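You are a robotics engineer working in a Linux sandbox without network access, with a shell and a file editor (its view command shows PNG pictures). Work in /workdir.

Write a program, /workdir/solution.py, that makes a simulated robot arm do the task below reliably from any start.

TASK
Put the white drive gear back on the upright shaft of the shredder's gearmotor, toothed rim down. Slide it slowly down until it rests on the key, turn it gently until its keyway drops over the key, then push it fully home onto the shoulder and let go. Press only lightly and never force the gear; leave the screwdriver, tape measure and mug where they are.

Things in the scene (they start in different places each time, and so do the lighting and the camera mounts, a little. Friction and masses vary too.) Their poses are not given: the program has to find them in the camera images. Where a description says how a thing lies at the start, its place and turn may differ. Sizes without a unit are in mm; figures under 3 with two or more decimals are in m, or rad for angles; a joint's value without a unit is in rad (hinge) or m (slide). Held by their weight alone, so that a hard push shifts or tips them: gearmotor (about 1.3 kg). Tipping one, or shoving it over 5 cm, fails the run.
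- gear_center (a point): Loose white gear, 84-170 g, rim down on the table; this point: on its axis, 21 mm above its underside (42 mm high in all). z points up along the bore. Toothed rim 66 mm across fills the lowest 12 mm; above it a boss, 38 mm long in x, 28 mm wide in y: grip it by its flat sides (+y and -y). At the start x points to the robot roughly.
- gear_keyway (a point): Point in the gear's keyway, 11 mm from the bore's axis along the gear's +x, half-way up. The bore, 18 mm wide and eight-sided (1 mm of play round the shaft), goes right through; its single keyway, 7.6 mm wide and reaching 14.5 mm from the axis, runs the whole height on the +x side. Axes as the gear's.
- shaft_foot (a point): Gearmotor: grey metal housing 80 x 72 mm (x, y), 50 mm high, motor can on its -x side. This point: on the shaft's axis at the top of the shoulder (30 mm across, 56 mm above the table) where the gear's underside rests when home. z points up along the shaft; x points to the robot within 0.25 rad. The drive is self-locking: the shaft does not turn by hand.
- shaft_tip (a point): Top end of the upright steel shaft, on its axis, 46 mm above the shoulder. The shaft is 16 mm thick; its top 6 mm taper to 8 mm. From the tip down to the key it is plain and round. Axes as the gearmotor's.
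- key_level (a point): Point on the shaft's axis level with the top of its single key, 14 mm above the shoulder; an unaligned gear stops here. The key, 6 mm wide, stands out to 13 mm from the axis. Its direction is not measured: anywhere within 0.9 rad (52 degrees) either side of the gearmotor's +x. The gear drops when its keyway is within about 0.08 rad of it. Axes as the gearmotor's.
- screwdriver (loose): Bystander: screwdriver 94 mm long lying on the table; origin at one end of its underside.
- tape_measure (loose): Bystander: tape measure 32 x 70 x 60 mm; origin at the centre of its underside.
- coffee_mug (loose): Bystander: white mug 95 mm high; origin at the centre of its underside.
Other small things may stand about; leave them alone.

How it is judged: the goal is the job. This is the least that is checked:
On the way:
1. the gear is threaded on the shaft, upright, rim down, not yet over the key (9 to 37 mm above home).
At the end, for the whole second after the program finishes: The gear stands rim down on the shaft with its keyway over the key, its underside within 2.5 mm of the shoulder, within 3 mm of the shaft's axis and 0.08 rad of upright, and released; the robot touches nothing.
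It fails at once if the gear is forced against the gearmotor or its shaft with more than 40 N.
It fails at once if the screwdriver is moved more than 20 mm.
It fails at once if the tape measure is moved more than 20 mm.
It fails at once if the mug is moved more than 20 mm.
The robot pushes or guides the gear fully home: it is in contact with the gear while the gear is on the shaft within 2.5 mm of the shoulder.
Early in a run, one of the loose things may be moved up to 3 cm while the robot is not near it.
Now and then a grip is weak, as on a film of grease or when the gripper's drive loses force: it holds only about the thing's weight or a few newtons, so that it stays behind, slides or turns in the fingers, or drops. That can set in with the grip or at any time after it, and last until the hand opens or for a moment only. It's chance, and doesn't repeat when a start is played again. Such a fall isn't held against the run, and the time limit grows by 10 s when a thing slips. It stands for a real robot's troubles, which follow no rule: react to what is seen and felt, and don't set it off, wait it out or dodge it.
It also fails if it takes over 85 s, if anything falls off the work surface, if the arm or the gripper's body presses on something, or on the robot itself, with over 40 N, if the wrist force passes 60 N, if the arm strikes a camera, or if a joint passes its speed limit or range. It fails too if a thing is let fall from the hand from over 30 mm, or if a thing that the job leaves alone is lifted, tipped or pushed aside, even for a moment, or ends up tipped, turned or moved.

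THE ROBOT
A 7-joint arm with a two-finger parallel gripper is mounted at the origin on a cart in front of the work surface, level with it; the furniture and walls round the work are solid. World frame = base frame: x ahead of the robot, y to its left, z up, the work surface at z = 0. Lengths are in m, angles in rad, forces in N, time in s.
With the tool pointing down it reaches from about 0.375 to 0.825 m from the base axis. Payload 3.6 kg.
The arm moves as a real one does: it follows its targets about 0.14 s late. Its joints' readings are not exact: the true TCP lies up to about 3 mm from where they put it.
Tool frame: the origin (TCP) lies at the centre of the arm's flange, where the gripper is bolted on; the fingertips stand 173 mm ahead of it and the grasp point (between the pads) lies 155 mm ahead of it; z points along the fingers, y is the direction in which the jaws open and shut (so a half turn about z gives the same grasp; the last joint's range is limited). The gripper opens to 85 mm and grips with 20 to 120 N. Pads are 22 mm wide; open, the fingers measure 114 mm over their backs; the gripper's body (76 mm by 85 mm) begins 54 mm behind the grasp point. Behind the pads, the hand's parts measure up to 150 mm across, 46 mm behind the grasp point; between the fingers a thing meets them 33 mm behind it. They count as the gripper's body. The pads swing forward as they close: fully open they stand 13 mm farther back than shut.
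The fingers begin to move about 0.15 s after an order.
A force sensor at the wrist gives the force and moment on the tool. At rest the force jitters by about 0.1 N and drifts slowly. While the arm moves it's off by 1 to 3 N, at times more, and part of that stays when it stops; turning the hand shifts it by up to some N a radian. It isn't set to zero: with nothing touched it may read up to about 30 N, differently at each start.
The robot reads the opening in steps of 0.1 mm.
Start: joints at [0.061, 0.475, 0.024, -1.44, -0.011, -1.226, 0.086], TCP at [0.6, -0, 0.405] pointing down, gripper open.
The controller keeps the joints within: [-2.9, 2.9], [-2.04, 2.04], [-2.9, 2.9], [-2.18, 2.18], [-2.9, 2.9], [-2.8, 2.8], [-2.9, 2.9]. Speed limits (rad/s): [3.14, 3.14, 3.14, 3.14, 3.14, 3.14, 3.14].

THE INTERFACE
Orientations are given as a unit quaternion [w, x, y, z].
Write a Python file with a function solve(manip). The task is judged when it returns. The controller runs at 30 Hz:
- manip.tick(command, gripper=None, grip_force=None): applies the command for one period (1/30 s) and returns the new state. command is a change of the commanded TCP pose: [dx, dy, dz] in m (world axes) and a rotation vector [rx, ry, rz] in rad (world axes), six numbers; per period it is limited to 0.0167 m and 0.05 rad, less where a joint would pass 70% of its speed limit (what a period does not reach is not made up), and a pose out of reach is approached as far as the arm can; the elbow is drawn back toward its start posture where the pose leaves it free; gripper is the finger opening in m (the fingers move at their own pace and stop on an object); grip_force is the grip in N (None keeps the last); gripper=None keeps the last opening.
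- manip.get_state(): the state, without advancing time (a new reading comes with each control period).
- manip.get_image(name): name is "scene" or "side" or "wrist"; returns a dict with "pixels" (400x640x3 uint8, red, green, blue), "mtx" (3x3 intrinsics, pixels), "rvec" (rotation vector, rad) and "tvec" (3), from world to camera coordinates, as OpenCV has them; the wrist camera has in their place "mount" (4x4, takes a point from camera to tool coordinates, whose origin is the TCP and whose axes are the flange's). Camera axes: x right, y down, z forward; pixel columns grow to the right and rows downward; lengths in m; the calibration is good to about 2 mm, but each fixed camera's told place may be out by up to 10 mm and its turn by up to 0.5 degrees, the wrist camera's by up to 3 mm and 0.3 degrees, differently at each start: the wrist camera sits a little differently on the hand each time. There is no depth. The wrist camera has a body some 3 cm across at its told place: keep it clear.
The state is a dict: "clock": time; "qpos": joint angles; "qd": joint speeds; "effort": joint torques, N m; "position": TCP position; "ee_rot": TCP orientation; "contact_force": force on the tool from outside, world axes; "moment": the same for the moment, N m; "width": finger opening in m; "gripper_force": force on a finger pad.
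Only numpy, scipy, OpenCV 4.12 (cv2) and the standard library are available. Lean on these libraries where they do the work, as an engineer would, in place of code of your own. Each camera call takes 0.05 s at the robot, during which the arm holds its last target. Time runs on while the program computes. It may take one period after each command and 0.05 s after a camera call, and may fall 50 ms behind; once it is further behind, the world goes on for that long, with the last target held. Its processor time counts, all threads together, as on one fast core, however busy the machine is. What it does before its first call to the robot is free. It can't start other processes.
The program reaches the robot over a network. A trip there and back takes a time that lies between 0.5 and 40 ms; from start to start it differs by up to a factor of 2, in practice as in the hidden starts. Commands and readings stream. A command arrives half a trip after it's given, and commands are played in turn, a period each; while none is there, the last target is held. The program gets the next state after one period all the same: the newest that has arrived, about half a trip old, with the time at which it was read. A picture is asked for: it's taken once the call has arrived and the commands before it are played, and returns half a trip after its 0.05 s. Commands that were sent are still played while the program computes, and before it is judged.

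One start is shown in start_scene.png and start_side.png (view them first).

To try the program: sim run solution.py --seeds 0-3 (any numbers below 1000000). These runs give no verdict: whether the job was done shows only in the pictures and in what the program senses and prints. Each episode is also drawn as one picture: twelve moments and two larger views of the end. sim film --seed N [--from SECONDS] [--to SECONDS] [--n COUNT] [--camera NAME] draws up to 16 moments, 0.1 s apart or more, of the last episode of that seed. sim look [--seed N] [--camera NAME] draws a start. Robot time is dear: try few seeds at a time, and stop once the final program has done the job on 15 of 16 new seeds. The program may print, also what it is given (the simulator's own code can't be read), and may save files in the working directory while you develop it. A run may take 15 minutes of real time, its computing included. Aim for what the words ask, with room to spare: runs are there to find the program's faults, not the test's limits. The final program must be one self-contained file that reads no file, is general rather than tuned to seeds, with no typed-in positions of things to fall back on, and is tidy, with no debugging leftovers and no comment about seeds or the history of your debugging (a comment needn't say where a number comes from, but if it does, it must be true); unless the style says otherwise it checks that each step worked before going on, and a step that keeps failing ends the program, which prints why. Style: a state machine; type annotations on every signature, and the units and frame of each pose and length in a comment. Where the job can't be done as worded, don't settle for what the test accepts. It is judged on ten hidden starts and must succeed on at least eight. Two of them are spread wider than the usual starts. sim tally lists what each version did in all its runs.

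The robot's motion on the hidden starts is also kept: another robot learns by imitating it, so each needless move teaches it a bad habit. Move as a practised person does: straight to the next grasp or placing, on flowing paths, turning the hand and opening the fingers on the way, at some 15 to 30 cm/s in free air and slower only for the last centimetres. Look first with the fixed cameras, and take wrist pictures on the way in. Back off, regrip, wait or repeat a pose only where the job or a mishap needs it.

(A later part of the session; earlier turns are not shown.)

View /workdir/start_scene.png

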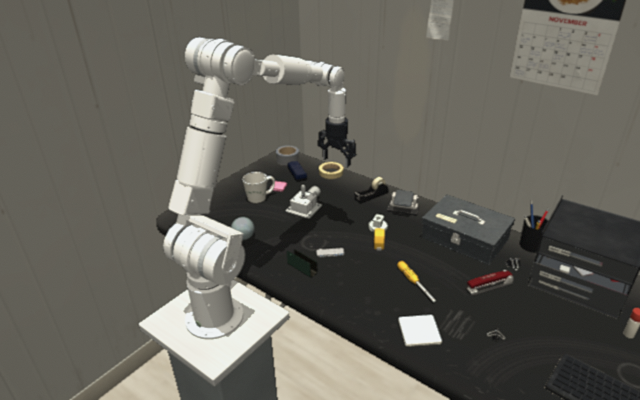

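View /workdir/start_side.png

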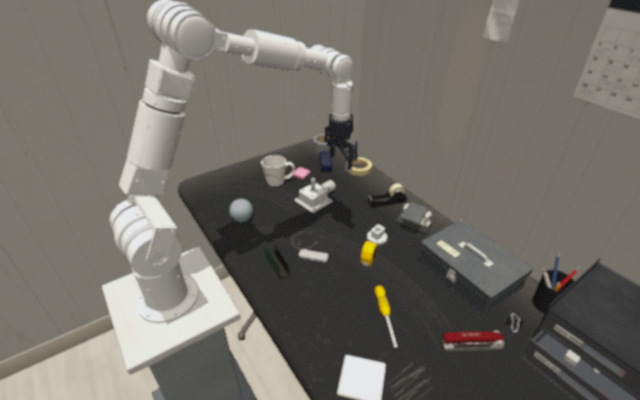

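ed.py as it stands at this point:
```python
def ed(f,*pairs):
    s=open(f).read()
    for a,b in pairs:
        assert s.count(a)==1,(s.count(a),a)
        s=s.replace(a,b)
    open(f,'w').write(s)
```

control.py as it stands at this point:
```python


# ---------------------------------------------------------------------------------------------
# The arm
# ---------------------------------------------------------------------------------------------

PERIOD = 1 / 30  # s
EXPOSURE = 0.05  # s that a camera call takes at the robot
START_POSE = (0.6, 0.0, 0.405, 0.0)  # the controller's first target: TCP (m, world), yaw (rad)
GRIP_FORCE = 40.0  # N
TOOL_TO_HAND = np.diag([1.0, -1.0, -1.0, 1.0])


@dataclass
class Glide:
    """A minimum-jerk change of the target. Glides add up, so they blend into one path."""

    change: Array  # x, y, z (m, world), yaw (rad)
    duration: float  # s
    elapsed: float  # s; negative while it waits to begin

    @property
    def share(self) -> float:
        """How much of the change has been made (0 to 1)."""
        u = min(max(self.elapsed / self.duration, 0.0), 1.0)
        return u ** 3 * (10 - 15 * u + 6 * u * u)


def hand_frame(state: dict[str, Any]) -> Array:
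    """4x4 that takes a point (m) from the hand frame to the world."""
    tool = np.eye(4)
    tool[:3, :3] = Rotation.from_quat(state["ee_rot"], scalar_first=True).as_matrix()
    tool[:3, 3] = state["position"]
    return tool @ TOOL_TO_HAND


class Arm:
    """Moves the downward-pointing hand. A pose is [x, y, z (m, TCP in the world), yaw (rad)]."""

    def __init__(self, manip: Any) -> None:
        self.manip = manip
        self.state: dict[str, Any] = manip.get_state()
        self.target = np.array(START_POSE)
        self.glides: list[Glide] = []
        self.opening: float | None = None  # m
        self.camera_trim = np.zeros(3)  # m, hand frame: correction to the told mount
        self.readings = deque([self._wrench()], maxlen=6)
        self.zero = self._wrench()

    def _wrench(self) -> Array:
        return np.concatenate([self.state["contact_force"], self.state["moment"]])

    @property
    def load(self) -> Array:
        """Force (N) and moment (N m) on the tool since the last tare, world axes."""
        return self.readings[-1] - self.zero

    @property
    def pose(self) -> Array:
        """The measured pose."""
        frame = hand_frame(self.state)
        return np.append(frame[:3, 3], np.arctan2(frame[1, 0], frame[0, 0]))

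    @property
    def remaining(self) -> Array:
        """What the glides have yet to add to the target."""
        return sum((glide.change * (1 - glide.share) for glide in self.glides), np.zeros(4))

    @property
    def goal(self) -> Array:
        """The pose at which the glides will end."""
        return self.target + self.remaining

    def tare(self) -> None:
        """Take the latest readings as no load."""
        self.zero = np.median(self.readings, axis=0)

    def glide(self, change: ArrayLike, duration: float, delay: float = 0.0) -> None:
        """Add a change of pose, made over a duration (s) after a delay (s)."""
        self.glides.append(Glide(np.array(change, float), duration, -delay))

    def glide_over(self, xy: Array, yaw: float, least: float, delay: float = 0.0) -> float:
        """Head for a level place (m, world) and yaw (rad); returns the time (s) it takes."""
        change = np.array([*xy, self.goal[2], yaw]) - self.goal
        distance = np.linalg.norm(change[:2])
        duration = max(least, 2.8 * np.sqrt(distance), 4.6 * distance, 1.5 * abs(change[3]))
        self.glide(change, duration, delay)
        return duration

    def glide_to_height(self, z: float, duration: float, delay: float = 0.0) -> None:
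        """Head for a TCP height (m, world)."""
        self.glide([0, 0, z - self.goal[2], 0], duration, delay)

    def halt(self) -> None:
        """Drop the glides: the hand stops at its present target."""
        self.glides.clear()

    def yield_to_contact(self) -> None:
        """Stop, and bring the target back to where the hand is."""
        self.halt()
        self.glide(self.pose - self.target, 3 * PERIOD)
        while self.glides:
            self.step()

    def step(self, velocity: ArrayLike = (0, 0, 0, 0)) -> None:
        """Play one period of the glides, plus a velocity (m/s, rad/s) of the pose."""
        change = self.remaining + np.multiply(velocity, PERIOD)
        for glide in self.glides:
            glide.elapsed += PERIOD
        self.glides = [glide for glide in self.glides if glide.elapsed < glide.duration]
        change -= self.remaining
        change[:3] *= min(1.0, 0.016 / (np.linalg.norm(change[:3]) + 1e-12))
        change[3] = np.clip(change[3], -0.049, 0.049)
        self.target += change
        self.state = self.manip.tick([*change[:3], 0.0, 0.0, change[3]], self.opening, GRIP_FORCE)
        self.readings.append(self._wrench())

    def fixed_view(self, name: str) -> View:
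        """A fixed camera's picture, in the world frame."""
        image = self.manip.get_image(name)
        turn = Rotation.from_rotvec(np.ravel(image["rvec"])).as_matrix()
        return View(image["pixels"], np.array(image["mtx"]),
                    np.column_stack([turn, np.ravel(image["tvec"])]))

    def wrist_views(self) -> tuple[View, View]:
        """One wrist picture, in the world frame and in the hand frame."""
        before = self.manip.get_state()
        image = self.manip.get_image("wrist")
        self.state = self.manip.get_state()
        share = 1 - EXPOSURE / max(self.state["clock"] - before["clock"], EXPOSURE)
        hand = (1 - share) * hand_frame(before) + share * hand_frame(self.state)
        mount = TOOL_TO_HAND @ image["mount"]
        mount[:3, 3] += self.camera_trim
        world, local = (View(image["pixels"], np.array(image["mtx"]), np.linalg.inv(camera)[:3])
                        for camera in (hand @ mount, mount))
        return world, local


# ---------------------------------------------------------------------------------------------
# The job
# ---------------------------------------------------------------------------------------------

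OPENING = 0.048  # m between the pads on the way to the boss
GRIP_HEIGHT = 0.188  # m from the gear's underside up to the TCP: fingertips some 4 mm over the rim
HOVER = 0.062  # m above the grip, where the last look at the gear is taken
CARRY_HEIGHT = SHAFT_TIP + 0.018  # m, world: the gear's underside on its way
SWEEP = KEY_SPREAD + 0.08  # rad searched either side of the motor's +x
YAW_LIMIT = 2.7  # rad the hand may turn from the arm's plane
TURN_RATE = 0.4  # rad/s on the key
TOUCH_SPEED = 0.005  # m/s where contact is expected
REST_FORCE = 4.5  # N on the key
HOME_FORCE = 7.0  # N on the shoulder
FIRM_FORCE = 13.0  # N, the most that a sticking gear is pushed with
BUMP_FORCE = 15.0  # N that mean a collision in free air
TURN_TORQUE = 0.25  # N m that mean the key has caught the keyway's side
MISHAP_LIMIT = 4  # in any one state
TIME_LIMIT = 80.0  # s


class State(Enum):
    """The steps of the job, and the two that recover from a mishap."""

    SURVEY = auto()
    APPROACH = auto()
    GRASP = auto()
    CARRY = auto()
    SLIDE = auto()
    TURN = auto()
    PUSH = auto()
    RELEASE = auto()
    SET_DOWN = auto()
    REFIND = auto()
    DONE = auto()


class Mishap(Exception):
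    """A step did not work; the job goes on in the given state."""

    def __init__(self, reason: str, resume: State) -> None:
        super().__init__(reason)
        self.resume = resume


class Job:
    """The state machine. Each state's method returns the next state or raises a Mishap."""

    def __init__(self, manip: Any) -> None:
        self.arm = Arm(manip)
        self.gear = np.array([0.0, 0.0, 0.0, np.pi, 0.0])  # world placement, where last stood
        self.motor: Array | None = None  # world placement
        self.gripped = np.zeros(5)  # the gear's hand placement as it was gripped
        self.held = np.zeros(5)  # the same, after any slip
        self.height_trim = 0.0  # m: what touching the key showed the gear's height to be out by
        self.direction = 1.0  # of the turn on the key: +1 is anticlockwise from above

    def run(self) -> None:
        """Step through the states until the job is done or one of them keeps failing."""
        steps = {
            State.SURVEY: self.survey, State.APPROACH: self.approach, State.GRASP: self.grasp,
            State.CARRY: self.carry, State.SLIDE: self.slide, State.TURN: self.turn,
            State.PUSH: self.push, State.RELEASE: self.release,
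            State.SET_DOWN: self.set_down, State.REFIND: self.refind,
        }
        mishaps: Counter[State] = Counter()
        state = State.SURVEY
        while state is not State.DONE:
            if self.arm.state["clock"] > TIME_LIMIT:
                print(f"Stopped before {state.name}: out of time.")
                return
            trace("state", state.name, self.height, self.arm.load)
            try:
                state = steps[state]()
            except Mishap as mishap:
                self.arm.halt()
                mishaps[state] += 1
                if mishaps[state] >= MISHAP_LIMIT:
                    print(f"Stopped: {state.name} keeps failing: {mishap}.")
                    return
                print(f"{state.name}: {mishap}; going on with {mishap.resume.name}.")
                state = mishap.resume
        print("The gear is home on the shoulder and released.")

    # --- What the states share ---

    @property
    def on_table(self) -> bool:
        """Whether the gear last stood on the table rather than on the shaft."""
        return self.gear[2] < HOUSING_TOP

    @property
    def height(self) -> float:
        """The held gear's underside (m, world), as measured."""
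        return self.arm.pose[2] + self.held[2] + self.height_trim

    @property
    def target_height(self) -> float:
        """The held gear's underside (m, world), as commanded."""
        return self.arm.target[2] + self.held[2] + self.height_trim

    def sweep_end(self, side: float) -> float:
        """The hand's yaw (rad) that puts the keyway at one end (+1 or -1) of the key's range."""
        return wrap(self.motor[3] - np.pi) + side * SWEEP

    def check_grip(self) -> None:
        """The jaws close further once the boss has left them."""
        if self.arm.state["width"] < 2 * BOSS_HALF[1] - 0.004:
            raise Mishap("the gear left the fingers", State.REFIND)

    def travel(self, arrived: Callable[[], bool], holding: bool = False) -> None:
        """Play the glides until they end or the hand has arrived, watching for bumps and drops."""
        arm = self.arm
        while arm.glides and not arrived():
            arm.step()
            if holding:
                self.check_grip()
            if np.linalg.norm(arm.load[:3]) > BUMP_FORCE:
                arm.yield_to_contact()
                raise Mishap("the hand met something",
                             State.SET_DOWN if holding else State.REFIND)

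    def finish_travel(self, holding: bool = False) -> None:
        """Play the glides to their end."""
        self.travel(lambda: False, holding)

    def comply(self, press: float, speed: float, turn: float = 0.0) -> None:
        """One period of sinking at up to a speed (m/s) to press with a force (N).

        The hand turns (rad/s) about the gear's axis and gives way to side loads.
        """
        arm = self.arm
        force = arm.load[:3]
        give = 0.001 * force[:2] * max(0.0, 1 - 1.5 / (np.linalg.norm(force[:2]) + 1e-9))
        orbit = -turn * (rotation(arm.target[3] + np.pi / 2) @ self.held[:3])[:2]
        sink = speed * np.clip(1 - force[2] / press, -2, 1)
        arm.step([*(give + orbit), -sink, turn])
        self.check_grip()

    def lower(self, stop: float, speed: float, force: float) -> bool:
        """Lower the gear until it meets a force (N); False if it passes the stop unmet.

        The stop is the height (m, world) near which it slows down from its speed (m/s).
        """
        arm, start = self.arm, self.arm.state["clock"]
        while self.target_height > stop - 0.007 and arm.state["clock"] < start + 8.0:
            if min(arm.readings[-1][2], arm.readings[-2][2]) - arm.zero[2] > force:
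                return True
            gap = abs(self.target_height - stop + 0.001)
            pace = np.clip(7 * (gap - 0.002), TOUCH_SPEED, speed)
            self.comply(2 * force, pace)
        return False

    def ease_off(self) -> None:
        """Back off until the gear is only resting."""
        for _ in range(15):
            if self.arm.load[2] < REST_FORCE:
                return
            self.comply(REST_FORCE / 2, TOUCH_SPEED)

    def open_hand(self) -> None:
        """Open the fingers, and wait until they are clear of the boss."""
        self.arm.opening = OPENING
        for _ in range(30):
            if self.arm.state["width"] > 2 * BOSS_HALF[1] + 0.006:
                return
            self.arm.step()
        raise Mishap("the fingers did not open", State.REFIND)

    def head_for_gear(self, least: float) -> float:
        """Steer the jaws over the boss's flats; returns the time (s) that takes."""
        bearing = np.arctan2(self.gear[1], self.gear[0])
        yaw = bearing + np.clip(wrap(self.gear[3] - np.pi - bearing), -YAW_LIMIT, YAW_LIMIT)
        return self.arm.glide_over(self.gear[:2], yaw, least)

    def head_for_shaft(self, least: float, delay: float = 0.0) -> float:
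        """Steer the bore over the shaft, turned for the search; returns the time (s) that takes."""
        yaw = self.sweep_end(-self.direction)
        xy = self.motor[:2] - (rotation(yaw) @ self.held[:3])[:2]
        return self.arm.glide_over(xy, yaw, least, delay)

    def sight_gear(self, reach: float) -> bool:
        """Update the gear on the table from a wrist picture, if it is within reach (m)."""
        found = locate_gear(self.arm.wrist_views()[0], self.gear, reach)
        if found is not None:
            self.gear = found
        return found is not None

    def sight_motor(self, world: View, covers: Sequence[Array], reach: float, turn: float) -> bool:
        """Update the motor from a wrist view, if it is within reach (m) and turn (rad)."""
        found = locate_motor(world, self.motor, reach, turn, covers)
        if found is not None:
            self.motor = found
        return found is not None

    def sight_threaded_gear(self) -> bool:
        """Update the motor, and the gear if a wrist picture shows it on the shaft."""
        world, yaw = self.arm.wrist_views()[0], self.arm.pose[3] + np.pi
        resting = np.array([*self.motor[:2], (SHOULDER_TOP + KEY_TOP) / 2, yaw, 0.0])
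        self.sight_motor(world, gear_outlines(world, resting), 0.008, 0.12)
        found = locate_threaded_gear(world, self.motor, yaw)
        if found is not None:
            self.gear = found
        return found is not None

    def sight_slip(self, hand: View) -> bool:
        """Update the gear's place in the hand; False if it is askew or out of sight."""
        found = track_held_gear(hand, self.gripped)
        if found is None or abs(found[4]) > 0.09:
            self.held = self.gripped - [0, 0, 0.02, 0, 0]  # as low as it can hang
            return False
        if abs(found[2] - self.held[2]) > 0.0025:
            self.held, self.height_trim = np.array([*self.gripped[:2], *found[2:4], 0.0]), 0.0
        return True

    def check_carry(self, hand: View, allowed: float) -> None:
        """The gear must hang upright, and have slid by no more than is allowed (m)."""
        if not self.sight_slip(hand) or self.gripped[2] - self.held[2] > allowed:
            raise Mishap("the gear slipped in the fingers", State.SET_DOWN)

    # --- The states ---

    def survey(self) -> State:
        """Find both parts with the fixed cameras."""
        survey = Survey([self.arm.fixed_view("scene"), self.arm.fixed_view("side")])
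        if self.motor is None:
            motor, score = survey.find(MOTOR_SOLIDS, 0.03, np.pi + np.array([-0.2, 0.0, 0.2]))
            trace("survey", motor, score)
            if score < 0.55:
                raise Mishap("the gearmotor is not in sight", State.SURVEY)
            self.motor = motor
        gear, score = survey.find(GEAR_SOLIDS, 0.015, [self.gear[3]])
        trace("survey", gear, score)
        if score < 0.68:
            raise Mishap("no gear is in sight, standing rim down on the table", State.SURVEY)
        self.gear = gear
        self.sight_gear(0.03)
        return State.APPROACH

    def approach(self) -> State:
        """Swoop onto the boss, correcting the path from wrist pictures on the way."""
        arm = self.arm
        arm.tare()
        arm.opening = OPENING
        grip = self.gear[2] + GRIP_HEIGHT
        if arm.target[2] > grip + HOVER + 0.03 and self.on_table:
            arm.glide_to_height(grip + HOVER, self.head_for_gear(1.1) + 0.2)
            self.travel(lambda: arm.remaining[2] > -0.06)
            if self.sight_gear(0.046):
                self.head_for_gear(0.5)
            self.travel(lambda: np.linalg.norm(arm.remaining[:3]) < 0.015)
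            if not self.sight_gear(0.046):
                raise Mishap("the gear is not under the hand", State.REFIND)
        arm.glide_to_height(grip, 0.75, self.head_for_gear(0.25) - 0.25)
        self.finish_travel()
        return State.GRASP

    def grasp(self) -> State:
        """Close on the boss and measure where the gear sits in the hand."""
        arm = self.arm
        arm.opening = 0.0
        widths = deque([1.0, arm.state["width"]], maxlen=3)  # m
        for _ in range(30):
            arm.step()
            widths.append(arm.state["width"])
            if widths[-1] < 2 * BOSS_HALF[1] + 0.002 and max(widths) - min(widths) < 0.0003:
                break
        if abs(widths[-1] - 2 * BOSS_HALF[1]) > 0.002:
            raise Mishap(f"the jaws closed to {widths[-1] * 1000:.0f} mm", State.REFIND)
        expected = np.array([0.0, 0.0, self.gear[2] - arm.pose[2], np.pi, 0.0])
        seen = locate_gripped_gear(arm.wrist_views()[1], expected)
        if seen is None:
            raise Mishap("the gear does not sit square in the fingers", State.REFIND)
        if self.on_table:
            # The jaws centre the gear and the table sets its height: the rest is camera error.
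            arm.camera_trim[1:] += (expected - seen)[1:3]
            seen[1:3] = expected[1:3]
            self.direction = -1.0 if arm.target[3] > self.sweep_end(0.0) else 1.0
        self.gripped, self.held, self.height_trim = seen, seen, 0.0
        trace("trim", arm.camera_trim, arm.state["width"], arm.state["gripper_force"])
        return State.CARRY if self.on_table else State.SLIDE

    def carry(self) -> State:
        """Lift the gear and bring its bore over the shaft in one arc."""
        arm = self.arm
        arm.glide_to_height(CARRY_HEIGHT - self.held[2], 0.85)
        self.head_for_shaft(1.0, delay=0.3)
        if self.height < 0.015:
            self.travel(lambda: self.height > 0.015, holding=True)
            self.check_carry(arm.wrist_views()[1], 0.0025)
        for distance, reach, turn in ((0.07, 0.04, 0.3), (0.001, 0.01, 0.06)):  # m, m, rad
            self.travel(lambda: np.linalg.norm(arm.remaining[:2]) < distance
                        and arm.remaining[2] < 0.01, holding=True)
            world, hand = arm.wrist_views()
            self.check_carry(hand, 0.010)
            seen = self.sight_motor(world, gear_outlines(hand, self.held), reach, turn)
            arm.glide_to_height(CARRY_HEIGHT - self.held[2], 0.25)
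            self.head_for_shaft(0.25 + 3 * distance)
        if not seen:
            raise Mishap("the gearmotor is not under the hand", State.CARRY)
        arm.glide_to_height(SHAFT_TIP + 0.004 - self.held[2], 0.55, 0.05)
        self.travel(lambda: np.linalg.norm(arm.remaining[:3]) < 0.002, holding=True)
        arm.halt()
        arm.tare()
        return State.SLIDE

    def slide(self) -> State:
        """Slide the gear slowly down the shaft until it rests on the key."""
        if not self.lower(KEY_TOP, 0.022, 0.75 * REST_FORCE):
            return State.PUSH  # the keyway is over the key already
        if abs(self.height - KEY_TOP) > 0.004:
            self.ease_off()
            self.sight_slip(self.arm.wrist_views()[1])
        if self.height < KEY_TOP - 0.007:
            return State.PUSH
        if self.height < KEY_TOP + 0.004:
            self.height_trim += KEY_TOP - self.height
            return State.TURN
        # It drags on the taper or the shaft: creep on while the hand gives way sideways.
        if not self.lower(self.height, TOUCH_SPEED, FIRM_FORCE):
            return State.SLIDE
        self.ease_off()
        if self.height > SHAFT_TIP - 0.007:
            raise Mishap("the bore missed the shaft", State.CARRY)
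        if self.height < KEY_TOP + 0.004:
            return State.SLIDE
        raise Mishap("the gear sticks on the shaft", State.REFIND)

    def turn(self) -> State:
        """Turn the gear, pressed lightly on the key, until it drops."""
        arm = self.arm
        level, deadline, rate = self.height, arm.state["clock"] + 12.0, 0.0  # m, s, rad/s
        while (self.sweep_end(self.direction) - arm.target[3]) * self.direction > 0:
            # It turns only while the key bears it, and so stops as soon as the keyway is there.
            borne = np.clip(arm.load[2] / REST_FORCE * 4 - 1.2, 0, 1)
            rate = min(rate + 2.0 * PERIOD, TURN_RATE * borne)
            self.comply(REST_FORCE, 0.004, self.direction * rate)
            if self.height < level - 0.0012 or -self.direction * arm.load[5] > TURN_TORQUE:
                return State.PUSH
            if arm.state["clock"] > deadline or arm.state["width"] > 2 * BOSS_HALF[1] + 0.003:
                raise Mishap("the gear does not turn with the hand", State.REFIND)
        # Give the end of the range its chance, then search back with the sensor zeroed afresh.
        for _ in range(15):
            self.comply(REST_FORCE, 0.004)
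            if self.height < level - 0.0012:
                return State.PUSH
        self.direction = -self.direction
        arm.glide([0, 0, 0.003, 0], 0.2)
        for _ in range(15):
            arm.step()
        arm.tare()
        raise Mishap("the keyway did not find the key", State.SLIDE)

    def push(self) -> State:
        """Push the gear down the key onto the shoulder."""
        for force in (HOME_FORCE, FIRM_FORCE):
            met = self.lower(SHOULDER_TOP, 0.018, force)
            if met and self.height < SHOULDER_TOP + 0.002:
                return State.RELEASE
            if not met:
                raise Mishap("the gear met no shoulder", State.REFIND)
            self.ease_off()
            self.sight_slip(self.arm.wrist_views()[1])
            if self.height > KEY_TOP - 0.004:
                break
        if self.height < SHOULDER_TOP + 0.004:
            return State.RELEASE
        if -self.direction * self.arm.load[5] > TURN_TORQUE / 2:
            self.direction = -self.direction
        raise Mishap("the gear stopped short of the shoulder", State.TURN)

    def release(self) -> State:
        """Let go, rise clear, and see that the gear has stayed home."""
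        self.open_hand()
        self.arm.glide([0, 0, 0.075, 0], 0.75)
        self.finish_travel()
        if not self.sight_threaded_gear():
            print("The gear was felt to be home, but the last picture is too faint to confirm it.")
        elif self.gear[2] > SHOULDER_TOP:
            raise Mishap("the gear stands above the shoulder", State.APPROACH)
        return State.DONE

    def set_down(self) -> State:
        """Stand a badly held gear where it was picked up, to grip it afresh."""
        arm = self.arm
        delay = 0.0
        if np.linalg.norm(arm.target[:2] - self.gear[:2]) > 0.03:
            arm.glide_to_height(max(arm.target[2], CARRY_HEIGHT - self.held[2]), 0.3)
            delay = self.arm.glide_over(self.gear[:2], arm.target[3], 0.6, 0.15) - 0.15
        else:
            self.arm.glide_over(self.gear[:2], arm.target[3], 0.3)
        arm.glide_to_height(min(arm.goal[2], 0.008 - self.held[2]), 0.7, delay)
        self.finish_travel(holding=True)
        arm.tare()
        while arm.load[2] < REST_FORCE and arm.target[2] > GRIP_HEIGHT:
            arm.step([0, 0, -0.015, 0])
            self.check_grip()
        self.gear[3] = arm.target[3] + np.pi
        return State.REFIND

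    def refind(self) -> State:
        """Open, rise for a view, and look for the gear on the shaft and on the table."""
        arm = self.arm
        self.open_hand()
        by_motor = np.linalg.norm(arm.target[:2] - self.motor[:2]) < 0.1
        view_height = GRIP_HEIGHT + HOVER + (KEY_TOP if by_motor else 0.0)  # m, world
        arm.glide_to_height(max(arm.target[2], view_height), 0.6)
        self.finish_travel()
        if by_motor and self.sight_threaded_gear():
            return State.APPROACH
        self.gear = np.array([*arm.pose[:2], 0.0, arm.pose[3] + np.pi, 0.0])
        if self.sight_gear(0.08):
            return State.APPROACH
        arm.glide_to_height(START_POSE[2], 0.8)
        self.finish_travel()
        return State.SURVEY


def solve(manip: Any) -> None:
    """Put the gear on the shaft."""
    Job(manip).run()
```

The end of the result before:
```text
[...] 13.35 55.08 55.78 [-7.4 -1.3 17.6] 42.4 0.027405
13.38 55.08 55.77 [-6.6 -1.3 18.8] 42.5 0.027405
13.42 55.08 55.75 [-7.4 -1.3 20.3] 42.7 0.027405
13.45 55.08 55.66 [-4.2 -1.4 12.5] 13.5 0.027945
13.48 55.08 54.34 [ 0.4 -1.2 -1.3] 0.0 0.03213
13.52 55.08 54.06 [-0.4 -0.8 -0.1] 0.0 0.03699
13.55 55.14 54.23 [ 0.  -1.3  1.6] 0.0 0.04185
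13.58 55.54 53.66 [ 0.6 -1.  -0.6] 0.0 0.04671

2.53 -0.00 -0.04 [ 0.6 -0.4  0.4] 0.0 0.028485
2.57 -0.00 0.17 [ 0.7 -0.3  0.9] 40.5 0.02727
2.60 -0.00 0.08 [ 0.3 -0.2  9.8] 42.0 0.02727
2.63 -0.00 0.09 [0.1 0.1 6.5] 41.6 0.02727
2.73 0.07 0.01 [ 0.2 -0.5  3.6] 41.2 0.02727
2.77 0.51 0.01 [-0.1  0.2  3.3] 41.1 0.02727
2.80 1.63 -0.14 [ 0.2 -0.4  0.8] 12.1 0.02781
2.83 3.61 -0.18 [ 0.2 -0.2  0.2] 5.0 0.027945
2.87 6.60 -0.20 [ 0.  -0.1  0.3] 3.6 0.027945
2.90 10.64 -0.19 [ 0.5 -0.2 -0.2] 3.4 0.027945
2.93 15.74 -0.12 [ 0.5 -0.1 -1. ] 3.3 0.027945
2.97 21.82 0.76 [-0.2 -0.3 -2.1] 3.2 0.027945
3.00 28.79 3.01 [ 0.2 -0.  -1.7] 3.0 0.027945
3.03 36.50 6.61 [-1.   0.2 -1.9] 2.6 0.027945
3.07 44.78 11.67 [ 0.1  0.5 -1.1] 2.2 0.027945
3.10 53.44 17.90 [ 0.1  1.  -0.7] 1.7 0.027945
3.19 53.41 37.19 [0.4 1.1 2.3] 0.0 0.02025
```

```bash
cd /workdir; python3 - <<'E'
from ed import ed
s=open('control.py').read()
a=s.index("    def travel(");b=s.index("    def comply(")
s=s[:a]+'''    def check_firm_grip(self) -> None:
        """A gear held weakly is not carried on, unless the shaft is already there to catch it."""
        self.check_grip()
        away = np.linalg.norm(self.arm.target[:2] - self.motor[:2]) > 0.01
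        if away and self.arm.state["gripper_force"] < GRIP_FORCE / 3:
            raise Mishap("the grip went weak", State.SET_DOWN)

    def travel(self, arrived: Callable[[], bool] | None = None,
               check_grip: Callable[[], None] | None = None) -> None:
        """Play the glides until they end or the hand has arrived, watching for bumps and drops."""
        arm = self.arm
        while arm.glides and not (arrived and arrived()):
            arm.step()
            if check_grip:
                check_grip()
            if np.linalg.norm(arm.load[:3]) > BUMP_FORCE:
                arm.yield_to_contact()
                raise Mishap("the hand met something",
                             State.SET_DOWN if check_grip else State.REFIND)

'''+s[b:]
a=s.index("    def carry(");b=s.index("    def slide(")
s=s[:a]+'''    def carry(self) -> State:
        """Lift the gear and bring its bore over the shaft in one arc."""
        arm, watch = self.arm, self.check_firm_grip
        arm.glide_to_height(CARRY_HEIGHT - self.held[2], 0.85)
        self.head_for_shaft(1.0, delay=0.3)
        if self.height < 0.012:
            self.travel(lambda: self.height > 0.012, watch)
            self.check_carry(arm.wrist_views()[1], 0.0025)

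        self.travel(lambda: np.linalg.norm(arm.remaining[:2]) < 0.06 and arm.remaining[2] < 0.005,
                    watch)
        seen = self.aim_at_shaft(wide=True)
        self.head_for_shaft(0.45)
        self.travel(lambda: np.linalg.norm(arm.remaining[:2]) < 0.001, watch)
        if not self.aim_at_shaft(wide=not seen):
            raise Mishap("the gearmotor is not under the hand", State.CARRY)
        delay = self.head_for_shaft(0.3) - 0.25  # s
        arm.glide_to_height(SHAFT_TIP + 0.004 - self.held[2], 0.55, delay)
        self.travel(lambda: np.linalg.norm(arm.remaining[:3]) < 0.002, self.check_grip)
        arm.halt()
        arm.tare()
        return State.SLIDE

'''+s[b:]
a=s.index("    def turn(");b=s.index("    def release(")
s=s[:a]+'''    def turn(self) -> State:
        """Turn the gear, pressed lightly on the key, until it drops."""
        arm = self.arm
        dropped = self.height - 0.0012  # m, world
        deadline, rate = arm.state["clock"] + 12.0, 0.0  # s, rad/s
        torques = deque(maxlen=12)  # N m against the turn; the reading drifts as the hand turns
        while (self.sweep_end(self.direction) - arm.target[3]) * self.direction > 0:
            # It turns only while the key bears it lightly, and so stops when the keyway is there.
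            borne = np.interp(arm.load[2] / REST_FORCE, [0.3, 0.55, 1.8, 2.6], [0, 1, 1, 0])
            rate = min(rate + 1.5 * PERIOD, TURN_RATE * borne)
            self.comply(REST_FORCE, TOUCH_SPEED, self.direction * rate)
            if self.height < dropped:
                return State.PUSH
            torques.append(-self.direction * arm.load[5])
            if torques[-1] - torques[0] > TURN_TORQUE:
                arm.glide([0, 0, 0, -self.direction * 0.1], 0.25)  # back off the key's side
                return State.PUSH
            if arm.state["clock"] > deadline or arm.state["width"] > 2 * BOSS_HALF[1] + 0.003:
                raise Mishap("the gear does not turn with the hand", State.REFIND)
        # Give the end of the range its chance, then search back with the sensor zeroed afresh.
        for _ in range(20):
            self.comply(REST_FORCE, TOUCH_SPEED)
            if self.height < dropped:
                return State.PUSH
        self.direction = -self.direction
        arm.glide([0, 0, 0.004, 0], 0.2)
        for _ in range(18):
            arm.step()
        arm.tare()
        raise Mishap("the keyway did not find the key", State.SLIDE)

    def push(self) -> State:
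        """Push the gear down the key onto the shoulder."""
        for force in (HOME_FORCE, FIRM_FORCE):
            if not self.lower(SHOULDER_TOP, 0.018, force):
                raise Mishap("the gear met no shoulder", State.REFIND)
            if self.height < SHOULDER_TOP + 0.002:
                return State.RELEASE
            self.ease_off()
            self.sight_slip(self.arm.wrist_views()[1])
            if self.height > KEY_TOP - 0.004:
                break
        if self.height < SHOULDER_TOP + 0.004:
            return State.RELEASE
        raise Mishap("the gear stopped short of the shoulder", State.TURN)

'''+s[b:]
a=s.index("    def set_down(");b=s.index("    def refind(")
s=s[:a]+'''    def set_down(self) -> State:
        """Stand a badly held gear where it was picked up, to grip it afresh."""
        arm, delay = self.arm, 0.0
        if np.linalg.norm(arm.target[:2] - self.gear[:2]) > 0.03:
            arm.glide_to_height(max(arm.target[2], CARRY_HEIGHT - self.held[2]), 0.3)
            delay = arm.glide_over(self.gear[:2], arm.target[3], 0.6, 0.15) - 0.15
        else:
            arm.glide_over(self.gear[:2], arm.target[3], 0.2)
        above = max(0.0, arm.goal[2] + self.held[2] - 0.008)  # m to come down briskly
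        arm.glide([0, 0, -above, 0], 0.1 + 2.2 * np.sqrt(above), delay)
        self.travel(check_grip=self.check_grip)
        while arm.load[2] < HOME_FORCE and arm.target[2] > GRIP_HEIGHT + 0.001:
            arm.step([0, 0, -0.02, 0])
            self.check_grip()
        self.open_hand()
        self.gear[3] = arm.target[3] + np.pi
        return State.APPROACH

'''+s[b:]
s=s.replace("self.finish_travel()","self.travel()")
open('control.py','w').write(s)
ed('control.py',
('''    # --- The states ---''','''    def aim_at_shaft(self, wide: bool) -> bool:
        """Update the carried gear and the motor from one picture; False if the motor is unseen."""
        world, hand = self.arm.wrist_views()
        self.check_carry(hand, 0.010)
        self.arm.glide_to_height(CARRY_HEIGHT - self.held[2], 0.25)
        return self.sight_motor(world, gear_outlines(hand, self.held), wide)

    # --- The states ---'''),
('''covers: Sequence[Array], reach: float, turn: float) -> bool:
        """Update the motor from a wrist view, if it is within reach (m) and turn (rad)."""
''','''covers: Sequence[Array], wide: bool) -> bool:
        """Update the motor from a wrist view, after a wide search or a close one."""
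        reach, turn = (0.036, 0.3) if wide else (0.012, 0.12)  # m, rad
'''),
("gear_outlines(world, resting), 0.008, 0.12)","gear_outlines(world, resting), wide=False)"),
('''    def sight_gear(self, reach: float) -> bool:
        """Update the gear on the table from a wrist picture, if it is within reach (m)."""
        found = locate_gear(self.arm.wrist_views()[0], self.gear, reach)''','''    def sight_gear(self, world: View, reach: float) -> bool:
        """Update the gear on the table from a wrist view, if it is within reach (m)."""
        found = locate_gear(world, self.gear, reach)'''),
('''        self.sight_gear(0.03)
''','''        # The fingers may hide either part from here; the later pictures make up for that.
        world = self.arm.wrist_views()[0]
        self.sight_gear(world, 0.036)
        self.sight_motor(world, [], wide=True)
'''),
("if self.sight_gear(0.046)","if self.sight_gear(arm.wrist_views()[0], 0.056)"),
("if not self.sight_gear(0.046)","if not self.sight_gear(arm.wrist_views()[0], 0.056)"),
("self.sight_gear(0.08)","self.sight_gear(arm.wrist_views()[0], 0.08)"),
('''            self.direction = -1.0 if arm.target[3] > self.sweep_end(0.0) else 1.0
''','''            # Start the search from the end at which the camera looks ahead to the motor.
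            ahead = (self.motor[:3] - self.gear[:3]) @ rotation(self.sweep_end(0.0))
            self.direction = -1.0 if ahead[1] > 0 else 1.0
'''),
('''- arm.zero[2] > force:
''','''- arm.zero[2] > force:
                # Take back the lead that the target has on the arm, or the force would go on rising.
                arm.step([0, 0, max(0.0, arm.pose[2] - arm.target[2] + 0.0006) / PERIOD, 0])
'''),
("TOUCH_SPEED = 0.005","TOUCH_SPEED = 0.004"),("BUMP_FORCE = 15.0","BUMP_FORCE = 20.0"),("HOME_FORCE = 7.0","HOME_FORCE = 6.5"),("TURN_TORQUE = 0.25","TURN_TORQUE = 0.2"),
("1.5 * abs(change[3])","1.35 * abs(change[3])"),
("arm.glide_to_height(grip, 0.75, self.head_for_gear(0.25) - 0.25)","""descent = 0.2 + 2.2 * np.sqrt(abs(arm.goal[2] - grip))  # s
        arm.glide_to_height(grip, descent, self.head_for_gear(0.25) - 0.25)"""),
("arm.glide_to_height(max(arm.target[2], view_height), 0.6)","""climb = max(0.0, view_height - arm.target[2])  # m
        arm.glide([0, 0, climb, 0], 0.2 + 2.0 * np.sqrt(climb))"""),
)
E
cat > mk.sh <<'E'
# usage: mk.sh out.py [fault]
cat vision.py control.py rec.py > $1
[ -n "$2" ] && { echo "FAULT='$2'" >> $1; cat fault.py >> $1; }
true
E
cat > fault.py <<'E'
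_F={'n':0}
_step=Arm.step; _init=Job.__init__
def _i(self,m): _init(self,m); _F['job']=self
Job.__init__=_i
def _s(self,v=(0,0,0,0)):
    j=_F['job']; holding=self.opening==0.0 and self.state['width']<.03
    if holding and 'fired' not in _F:
        d=np.linalg.norm(self.pose[:2]-j.motor[:2])
        if (FAULT=='carry' and d<.17) or (FAULT=='slide' and d<.01 and j.height<.096) or (FAULT=='over' and d<.06):
            _F['fired']=1;_F['n']=5;print('inject',self.state['clock'])
        if FAULT=='weak' and d<.2: _F['fired']=1;_F['w']=3;print('inject',self.state['clock'])
    o=self.opening
    if _F['n']>0: _F['n']-=1; self.opening=.031
    _step(self,v); self.opening=o
    if _F.get('w',0)>0: _F['w']-=1; self.state=dict(self.state,gripper_force=4.)
Arm.step=_s
if FAULT in('miss','off'):
    _aim=Job.aim_at_shaft
    def _a(self,wide):
        r=_aim(self,wide);_F['a']=_F.get('a',0)+1
        if _F['a']==2: self.motor=self.motor+[.008 if FAULT=='miss' else .0035,0,0,0,0]
        return r
    Job.aim_at_shaft=_a
E
mkdir -p old; mv data/run_* old/; for x in carry:8 slide:9 weak:10 miss:11; do f=${x%:*}; sh mk.sh dev_$f.py $f; sim run dev_$f.py --seeds ${x#*:} | cut -c1-170; done
```

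```text
seed 8: ran (16.92 s, 0.11 s of it while the program computed)
  peaks (forces smoothed over 0.04 s; joint_speed as a share of its limit): {'wrist_N': 12.77, 'joint_speed': 0.24}
  printed:
     0.00 p-1 state SURVEY 0.4043 [0.0, 0.0, 0.0, 0.0, 0.0, 0.0]
     0.00 p1 survey [0.472, 0.176, 0.0, 3.3416, 0.0] 0.7826
     0.00 p1 survey [0.448, -0.128, 0.0, 3.1416, 0.0] 0.8754
     0.00 p2 gear [0.4667, -0.093, 0.0, 2.2186, 0.0] 0.3061999976634979 0.1362999975681305
     0.00 p2 motor [0.467, 0.1881, 0.0, 3.3101, 0.0] 0.5403000116348267 92
     0.00 p2 state APPROACH 0.4043 [0.0, 0.0, 0.0, 0.0, 0.0, 0.0]
     1.13 p3 gear [0.4543, -0.1185, 0.0, 2.8684, 0.0] 0.9079999923706055 0.48570001125335693
     1.47 p4 gear [0.4549, -0.1177, 0.0, 2.8355, 0.0] 0.9205999970436096 0.7106999754905701
     2.29 p4 state GRASP 0.1938 [-0.088, 1.1009, -0.3736, 0.041, -0.0405, 0.004]
     2.69 p5 gripped [0.0008, 0.0022, -0.1878, 3.1416, 0.0] 0.9740999937057495
     2.69 p5 trim [0.0, -0.0022, -0.0006] 0.0274 41.6602
     2.69 p5 state CARRY 0.0 [-0.0367, 0.5398, 7.9831, 0.0149, 0.0541, 0.0105]
     3.16 p6 held [0.0, 0.0005, 0.0, 0.0, 0.0] 0.972599983215332 0.9722999930381775
    inject 4.225
    CARRY: the grip went weak; going on with SET_DOWN.
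     4.42 p6 state SET_DOWN 0.1197 [2.1073, -0.7454, -0.2049, -0.1032, 0.0337, 0.0122]
    SET_DOWN: the gear left the fingers; going on with REFIND.
     4.62 p6 state REFIND 0.1208 [2.8816, -0.1581, 0.1291, -0.1051, 0.0287, 0.0149]
     5.49 p7 motor [0.4666, 0.1876, 0.0, 3.29, 0.0] 0.8320000171661377 72
     5.49 p7 threaded [0.4666, 0.1866, 0.052, 3.4747, 0.0] 0.22220000624656677
     5.49 p8 gear [0.465, 0.0717, 0.0, 4.3323, 0.0] 0.9214000105857849 0.4392000138759613
     5.49 p8 state APPROACH 0.1298 [2.7388, -0.1873, 0.113, -0.1372, 0.0174, 0.0122]
     6.03 p9 gear [0.4649, 0.0714, 0.0, 4.3407, 0.0] 0.9157999753952026 0.4575999975204468
     6.59 p10 gear [0.4651, 0.0713, 0.0, 4.3264, 0.0] 0.8361999988555908 0.614300012588501
     7.42 p10 state GRASP 0.0035 [0.6569, 0.4595, -0.221, -0.058, -0.0165, 0.015]
     7.83 p11 gripped [0.0013, 0.0001, -0.188, 3.1416, 0.0] 0.9652000069618225
     7.83 p11 trim [0.0, -0.0022, -0.0003] 0.0274 41.4227
     7.83 p11 state CARRY 0.0 [1.9434, 0.5423, 7.6649, -0.0937, 0.0068, 0.0086]
     8.26 p12 held [0.0, 0.0, 0.0, 0.0, 0.0] 0.9657999873161316 0.9657999873161316
     8.76 p13 held [0.0, 0.0, 0.0, 0.0, 0.0] 0.9688000082969666 0.9688000082969666
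     8.76 p13 motor [0.467, 0.1882, 0.0, 3.2887, 0.0] 0.8499000072479248 102
     9.22 p14 held [0.0, 0.0005, -0.0005, 0.0, 0.0] 0.9714999794960022 0.970300018787384
     9.22 p14 motor [0.4676, 0.1861, 0.0, 3.288, 0.0] 0.8680999875068665 74
     9.75 p14 state SLIDE 0.1141 [0.8772, 0.0988, 0.0255, 0.0078, -0.0217, 0.0014]
    12.15 p14 state TURN 0.07 [0.0067, 0.2852, 5.4938, 0.0733, 0.0657, 0.0067]
    13.28 p14 state PUSH 0.0688 [0.3118, 1.3555, -0.1634, 0.2778, -0.1543, -0.0075]
    14.55 p14 state RELEASE 0.0564 [-4.3669, 0.3522, 10.9173, 0.184, 0.7713, -0.0203]
    15.55 p15 motor [0.4673, 0.1872, 0.0, 3.293, 0.0] 0.8781999945640564 68
    15.55 p15 threaded [0.4663, 0.1882, 0.054, 3.9696, 0.0] 0.6518999934196472
    The gear is home on the shoulder and released.
    /workdir/data/run_2225712_0.pkl
seed 8 drawn, picture: /workdir/pics/film_21_8.png
1 run
seed 9: ran (12.52 s, 0.16 s of it while the program computed)
  peaks (forces smoothed over 0.04 s; joint_speed as a share of its limit): {'wrist_N': 13.89, 'joint_speed': 0.38}
  printed:
     0.00 p-1 state SURVEY 0.4043 [0.0, 0.0, 0.0, 0.0, 0.0, 0.0]
     0.00 p1 survey [0.616, 0.048, 0.0, 3.3416, 0.0] 0.8683
     0.00 p1 survey [0.684, -0.056, 0.0, 3.1416, 0.0] 0.8666
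     0.00 p2 gear [0.6869, -0.0719, 0.0, 2.7572, 0.0] 0.9344000220298767 0.6011000275611877
     0.00 p2 motor [0.6185, 0.035, 0.0, 3.2861, 0.0] 0.9326000213623047 115
     0.00 p2 state APPROACH 0.4043 [0.0, 0.0, 0.0, 0.0, 0.0, 0.0]
     1.07 p3 gear [0.6883, -0.0743, 0.0, 2.781, 0.0] 0.9251999855041504 0.3711000084877014
     1.41 p4 gear [0.6734, -0.0535, 0.0, 2.7635, 0.0] 0.9110999703407288 0.694100022315979
     2.43 p4 state GRASP 0.1915 [-0.6215, -0.4244, -0.7582, -0.0689, 0.0468, 0.0157]
     2.83 p5 gripped [-0.0004, -0.0001, -0.1878, 3.1416, 0.0] 0.9415000081062317
     2.83 p5 trim [0.0, 0.0001, -0.0002] 0.0273 41.8204
     2.83 p5 state CARRY -0.0 [-0.4349, -0.4297, 9.8827, 0.0133, 0.0961, 0.0142]
     3.30 p6 held [-0.0013, -0.0005, 0.002, 0.0, -0.05] 0.9150999784469604 0.8626999855041504
     4.20 p7 held [0.0, 0.0005, 0.0005, 0.0, 0.0] 0.9848999977111816 0.9830999970436096
     4.20 p7 motor [0.6171, 0.0329, 0.0, 3.3106, 0.0] 0.8765000104904175 45
     5.17 p8 held [0.0, 0.0005, 0.0, 0.0, 0.0] 0.9848999977111816 0.9836000204086304
     5.17 p8 motor [0.6182, 0.0343, 0.0, 3.2869, 0.0] 0.9585999846458435 58
     5.69 p8 state SLIDE 0.115 [0.0553, -0.4627, -0.3342, 0.0092, -0.0048, 0.0051]
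    inject 6.3583
     7.09 p9 held [-0.0034, 0.0, -0.0218, 0.0, -0.125] 0.9800999760627747 -0.2709999978542328
     7.09 p9 state TURN 0.07 [3.9443, 0.194, 3.9663, -0.0207, -0.8483, 0.0021]
     9.06 p9 state PUSH 0.0688 [-0.9132, -0.6059, -0.1011, -0.114, 0.186, 0.06]
    10.16 p9 state RELEASE 0.0579 [-0.095, -0.3924, 7.941, -0.1111, -0.0611, 0.0585]
    11.16 p10 motor [0.6191, 0.0348, 0.0, 3.2839, 0.0] 0.8080000281333923 70
    11.16 p10 threaded [0.6181, 0.0348, 0.052, 3.7483, 0.0] 0.8083999752998352
    The gear is home on the shoulder and released.
    /workdir/data/run_2226024_6.pkl
seed 9 drawn, picture: /workdir/pics/film_22_9.png
1 run
seed 10: ran (18.14 s, 0.16 s of it while the program computed)
  peaks (forces smoothed over 0.04 s; joint_speed as a share of its limit): {'wrist_N': 6.88, 'joint_speed': 0.3}
  printed:
     0.00 p-1 state SURVEY 0.4043 [0.0, 0.0, 0.0, 0.0, 0.0, 0.0]
     0.00 p1 survey [0.5, 0.148, 0.0, 2.9416, 0.0] 0.8188
     0.00 p1 survey [0.556, -0.068, 0.0, 3.1416, 0.0] 0.8479
     0.00 p2 gear [0.5459, -0.0827, 0.0, 3.5943, 0.0] 0.9617999792098999 0.7781000137329102
     0.00 p2 motor [0.4897, 0.1335, 0.0, 2.9764, 0.0] 0.8159999847412109 91
     0.00 p2 state APPROACH 0.4043 [0.0, 0.0, 0.0, 0.0, 0.0, 0.0]
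     1.07 p3 gear [0.5442, -0.0839, 0.0, 3.5989, 0.0] 0.9459999799728394 0.6007000207901001
     1.39 p4 gear [0.5423, -0.084, 0.0, 3.6226, 0.0] 0.925000011920929 0.6079000234603882
     2.22 p4 state GRASP 0.1912 [0.3666, -1.2441, -0.6669, -0.0879, -0.1833, 0.3445]
     2.62 p5 gripped [0.0001, 0.0028, -0.1883, 3.1416, 0.0] 0.9383999705314636
     2.62 p5 trim [0.0, -0.0028, 0.0004] 0.0274 41.1164
     2.62 p5 state CARRY -0.0 [0.2595, -0.9313, 5.093, -0.061, -0.1279, 0.3306]
     3.04 p6 held [-0.0007, 0.0, 0.0005, 0.0, -0.025] 0.9373999834060669 0.9351999759674072
    inject 3.5417
    CARRY: the grip went weak; going on with SET_DOWN.
     3.58 p6 state SET_DOWN 0.111 [0.2568, -1.1489, -0.7698, -0.1502, -0.2032, 0.3728]
     5.64 p6 state APPROACH 0.0007 [-0.1923, -0.4718, 0.3852, -0.0914, -0.2203, 0.4128]
     5.91 p6 state GRASP -0.0 [-0.1409, 0.2838, 1.8366, 0.0058, 0.0006, 0.0054]
     6.31 p7 gripped [0.0005, 0.0001, -0.1881, 3.1416, 0.0] 0.9574999809265137
     6.31 p7 trim [0.0, -0.0029, 0.001] 0.0274 40.786
     6.31 p7 state CARRY 0.0 [0.1144, -0.1585, 5.946, 0.0298, 0.0598, -0.0028]
     6.74 p8 held [0.0, 0.0, 0.0, 0.0, 0.0] 0.9595000147819519 0.9595000147819519
     7.58 p9 held [0.0, 0.0005, 0.0, 0.0, 0.0] 0.963100016117096 0.9625999927520752
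     7.58 p9 motor [0.4742, 0.1429, 0.0, 2.9757, 0.0] 0.9179999828338623 96
     8.04 p10 held [0.0, 0.0005, 0.0, 0.0, 0.0] 0.9624999761581421 0.9603000283241272
     8.04 p10 motor [0.4749, 0.1415, 0.0, 2.9718, 0.0] 0.9090999960899353 61
     8.57 p10 state SLIDE 0.1145 [-0.028, 0.0867, 0.0027, -0.0004, 0.006, -0.0037]
    10.84 p10 state TURN 0.07 [3.6151, 0.6946, 6.2721, 0.1843, -0.652, -0.0038]
    13.41 p10 state PUSH 0.0687 [0.4319, 0.9416, 0.1324, 0.1065, 0.2209, -0.6523]
    15.78 p10 state RELEASE 0.0531 [-0.3358, 1.6632, 7.5654, 0.1547, 0.3793, -0.6687]
    16.77 p11 motor [0.475, 0.1435, 0.0, 2.9738, 0.0] 0.8001999855041504 73
    16.77 p11 threaded [0.474, 0.1425, 0.052, 3.012, 0.0] 0.6223000288009644
    The gear is home on the shoulder and released.
    /workdir/data/run_2226352_3.pkl
seed 10 drawn, picture: /workdir/pics/film_23_10.png
1 run
seed 11: ran (21.52 s, 0.12 s of it while the program computed)
  peaks (forces smoothed over 0.04 s; joint_speed as a share of its limit): {'wrist_N': 14.97, 'joint_speed': 0.37}
  printed:
     0.00 p-1 state SURVEY 0.4043 [0.0, 0.0, 0.0, 0.0, 0.0, 0.0]
     0.00 p1 survey [0.548, 0.12, 0.0, 2.9416, 0.0] 0.8273
     0.00 p1 survey [0.52, -0.332, 0.0, 3.1416, 0.0] 0.8233
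     0.00 p2 gear [0.5173, -0.3377, 0.0, 3.5915, 0.0] 0.9057000279426575 0.9573000073432922
     0.00 p2 motor [0.5486, 0.1093, 0.0, 2.9143, 0.0] 0.953499972820282 97
     0.00 p2 state APPROACH 0.4043 [0.0, 0.0, 0.0, 0.0, 0.0, 0.0]
     1.38 p3 gear [0.5164, -0.3435, 0.0, 3.601, 0.0] 0.7609000205993652 0.40869998931884766
     1.82 p4 gear [0.5147, -0.3432, 0.0, 3.5532, 0.0] 0.7825000286102295 0.2402999997138977
    APPROACH: the gear is not under the hand; going on with REFIND.
     1.82 p4 state REFIND 0.2733 [0.9163, -0.3133, 0.6398, -0.0271, -0.0183, 0.028]
     2.12 p5 gear [0.5164, -0.3385, 0.0, 3.5998, 0.0] 0.9197999835014343 0.4092999994754791
     2.12 p5 state APPROACH 0.2635 [0.7956, 0.024, 0.1407, -0.0274, -0.0175, 0.0237]
     2.98 p5 state GRASP 0.1926 [0.0861, 0.9693, 0.2378, 0.0417, -0.0202, 0.0011]
     3.38 p6 gripped [0.0016, 0.0001, -0.1873, 3.1416, 0.0] 0.6700000166893005
     3.38 p6 trim [0.0, -0.0001, -0.0009] 0.0273 41.5785
     3.38 p6 state CARRY 0.0 [-0.031, 0.9443, 4.5002, -0.003, 0.0079, 0.0067]
     3.85 p7 held [0.0007, 0.0005, -0.001, 0.0, 0.025] 0.6678000092506409 0.6428999900817871
     5.32 p8 held [0.0, 0.0, 0.0005, 0.0, 0.0] 0.9538000226020813 0.9442999958992004
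     5.32 p8 motor [0.5484, 0.1112, 0.0, 2.918, 0.0] 0.8701000213623047 104
     5.82 p9 held [0.0, 0.0, 0.0005, 0.0, 0.0] 0.9639999866485596 0.9498000144958496
     5.82 p9 motor [0.5491, 0.1096, 0.0, 2.9108, 0.0] 0.9154000282287598 65
     6.35 p9 state SLIDE 0.1128 [-0.2281, -0.6481, -0.4505, -0.0057, 0.0253, -0.0039]
     7.25 p10 held [0.0, 0.0, 0.0005, 0.0, 0.0] 0.9617000222206116 0.9433000087738037
    SLIDE: the bore missed the shaft; going on with CARRY.
     9.38 p10 state CARRY 0.1017 [0.2339, -0.0707, 4.1827, -0.0184, -0.0158, -0.0009]
     9.92 p11 held [0.0, 0.0, 0.0005, 0.0, 0.0] 0.9635999798774719 0.946399986743927
     9.92 p11 motor [0.5491, 0.1091, 0.0, 2.9113, 0.0] 0.9599999785423279 54
    10.32 p12 held [0.0, 0.0, 0.0005, 0.0, 0.0] 0.963100016117096 0.9470000267028809
    10.32 p12 motor [0.5487, 0.109, 0.0, 2.9106, 0.0] 0.9613000154495239 54
    10.85 p12 state SLIDE 0.1156 [-0.2386, -0.2766, -0.0911, 0.0079, -0.0037, 0.0003]
    13.25 p12 state TURN 0.07 [-0.9503, 3.79, 5.7795, 0.7553, 0.1432, 0.0257]
    17.75 p12 state PUSH 0.0687 [-0.8564, 0.1422, 0.4844, 0.077, -0.1058, -0.1121]
    19.15 p12 state RELEASE 0.0562 [-3.8246, 0.4241, 8.9371, -0.0196, 0.417, -0.1121]
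    20.15 p13 motor [0.5483, 0.1126, 0.0, 2.912, 0.0] 0.8999000191688538 59
    20.15 p13 threaded [0.5493, 0.1136, 0.055, 2.244, 0.0] 0.8410000205039978
    The gear is home on the shoulder and released.
    /workdir/data/run_2226725_9.pkl
seed 11 drawn, picture: /workdir/pics/film_24_11.png
1 run
```

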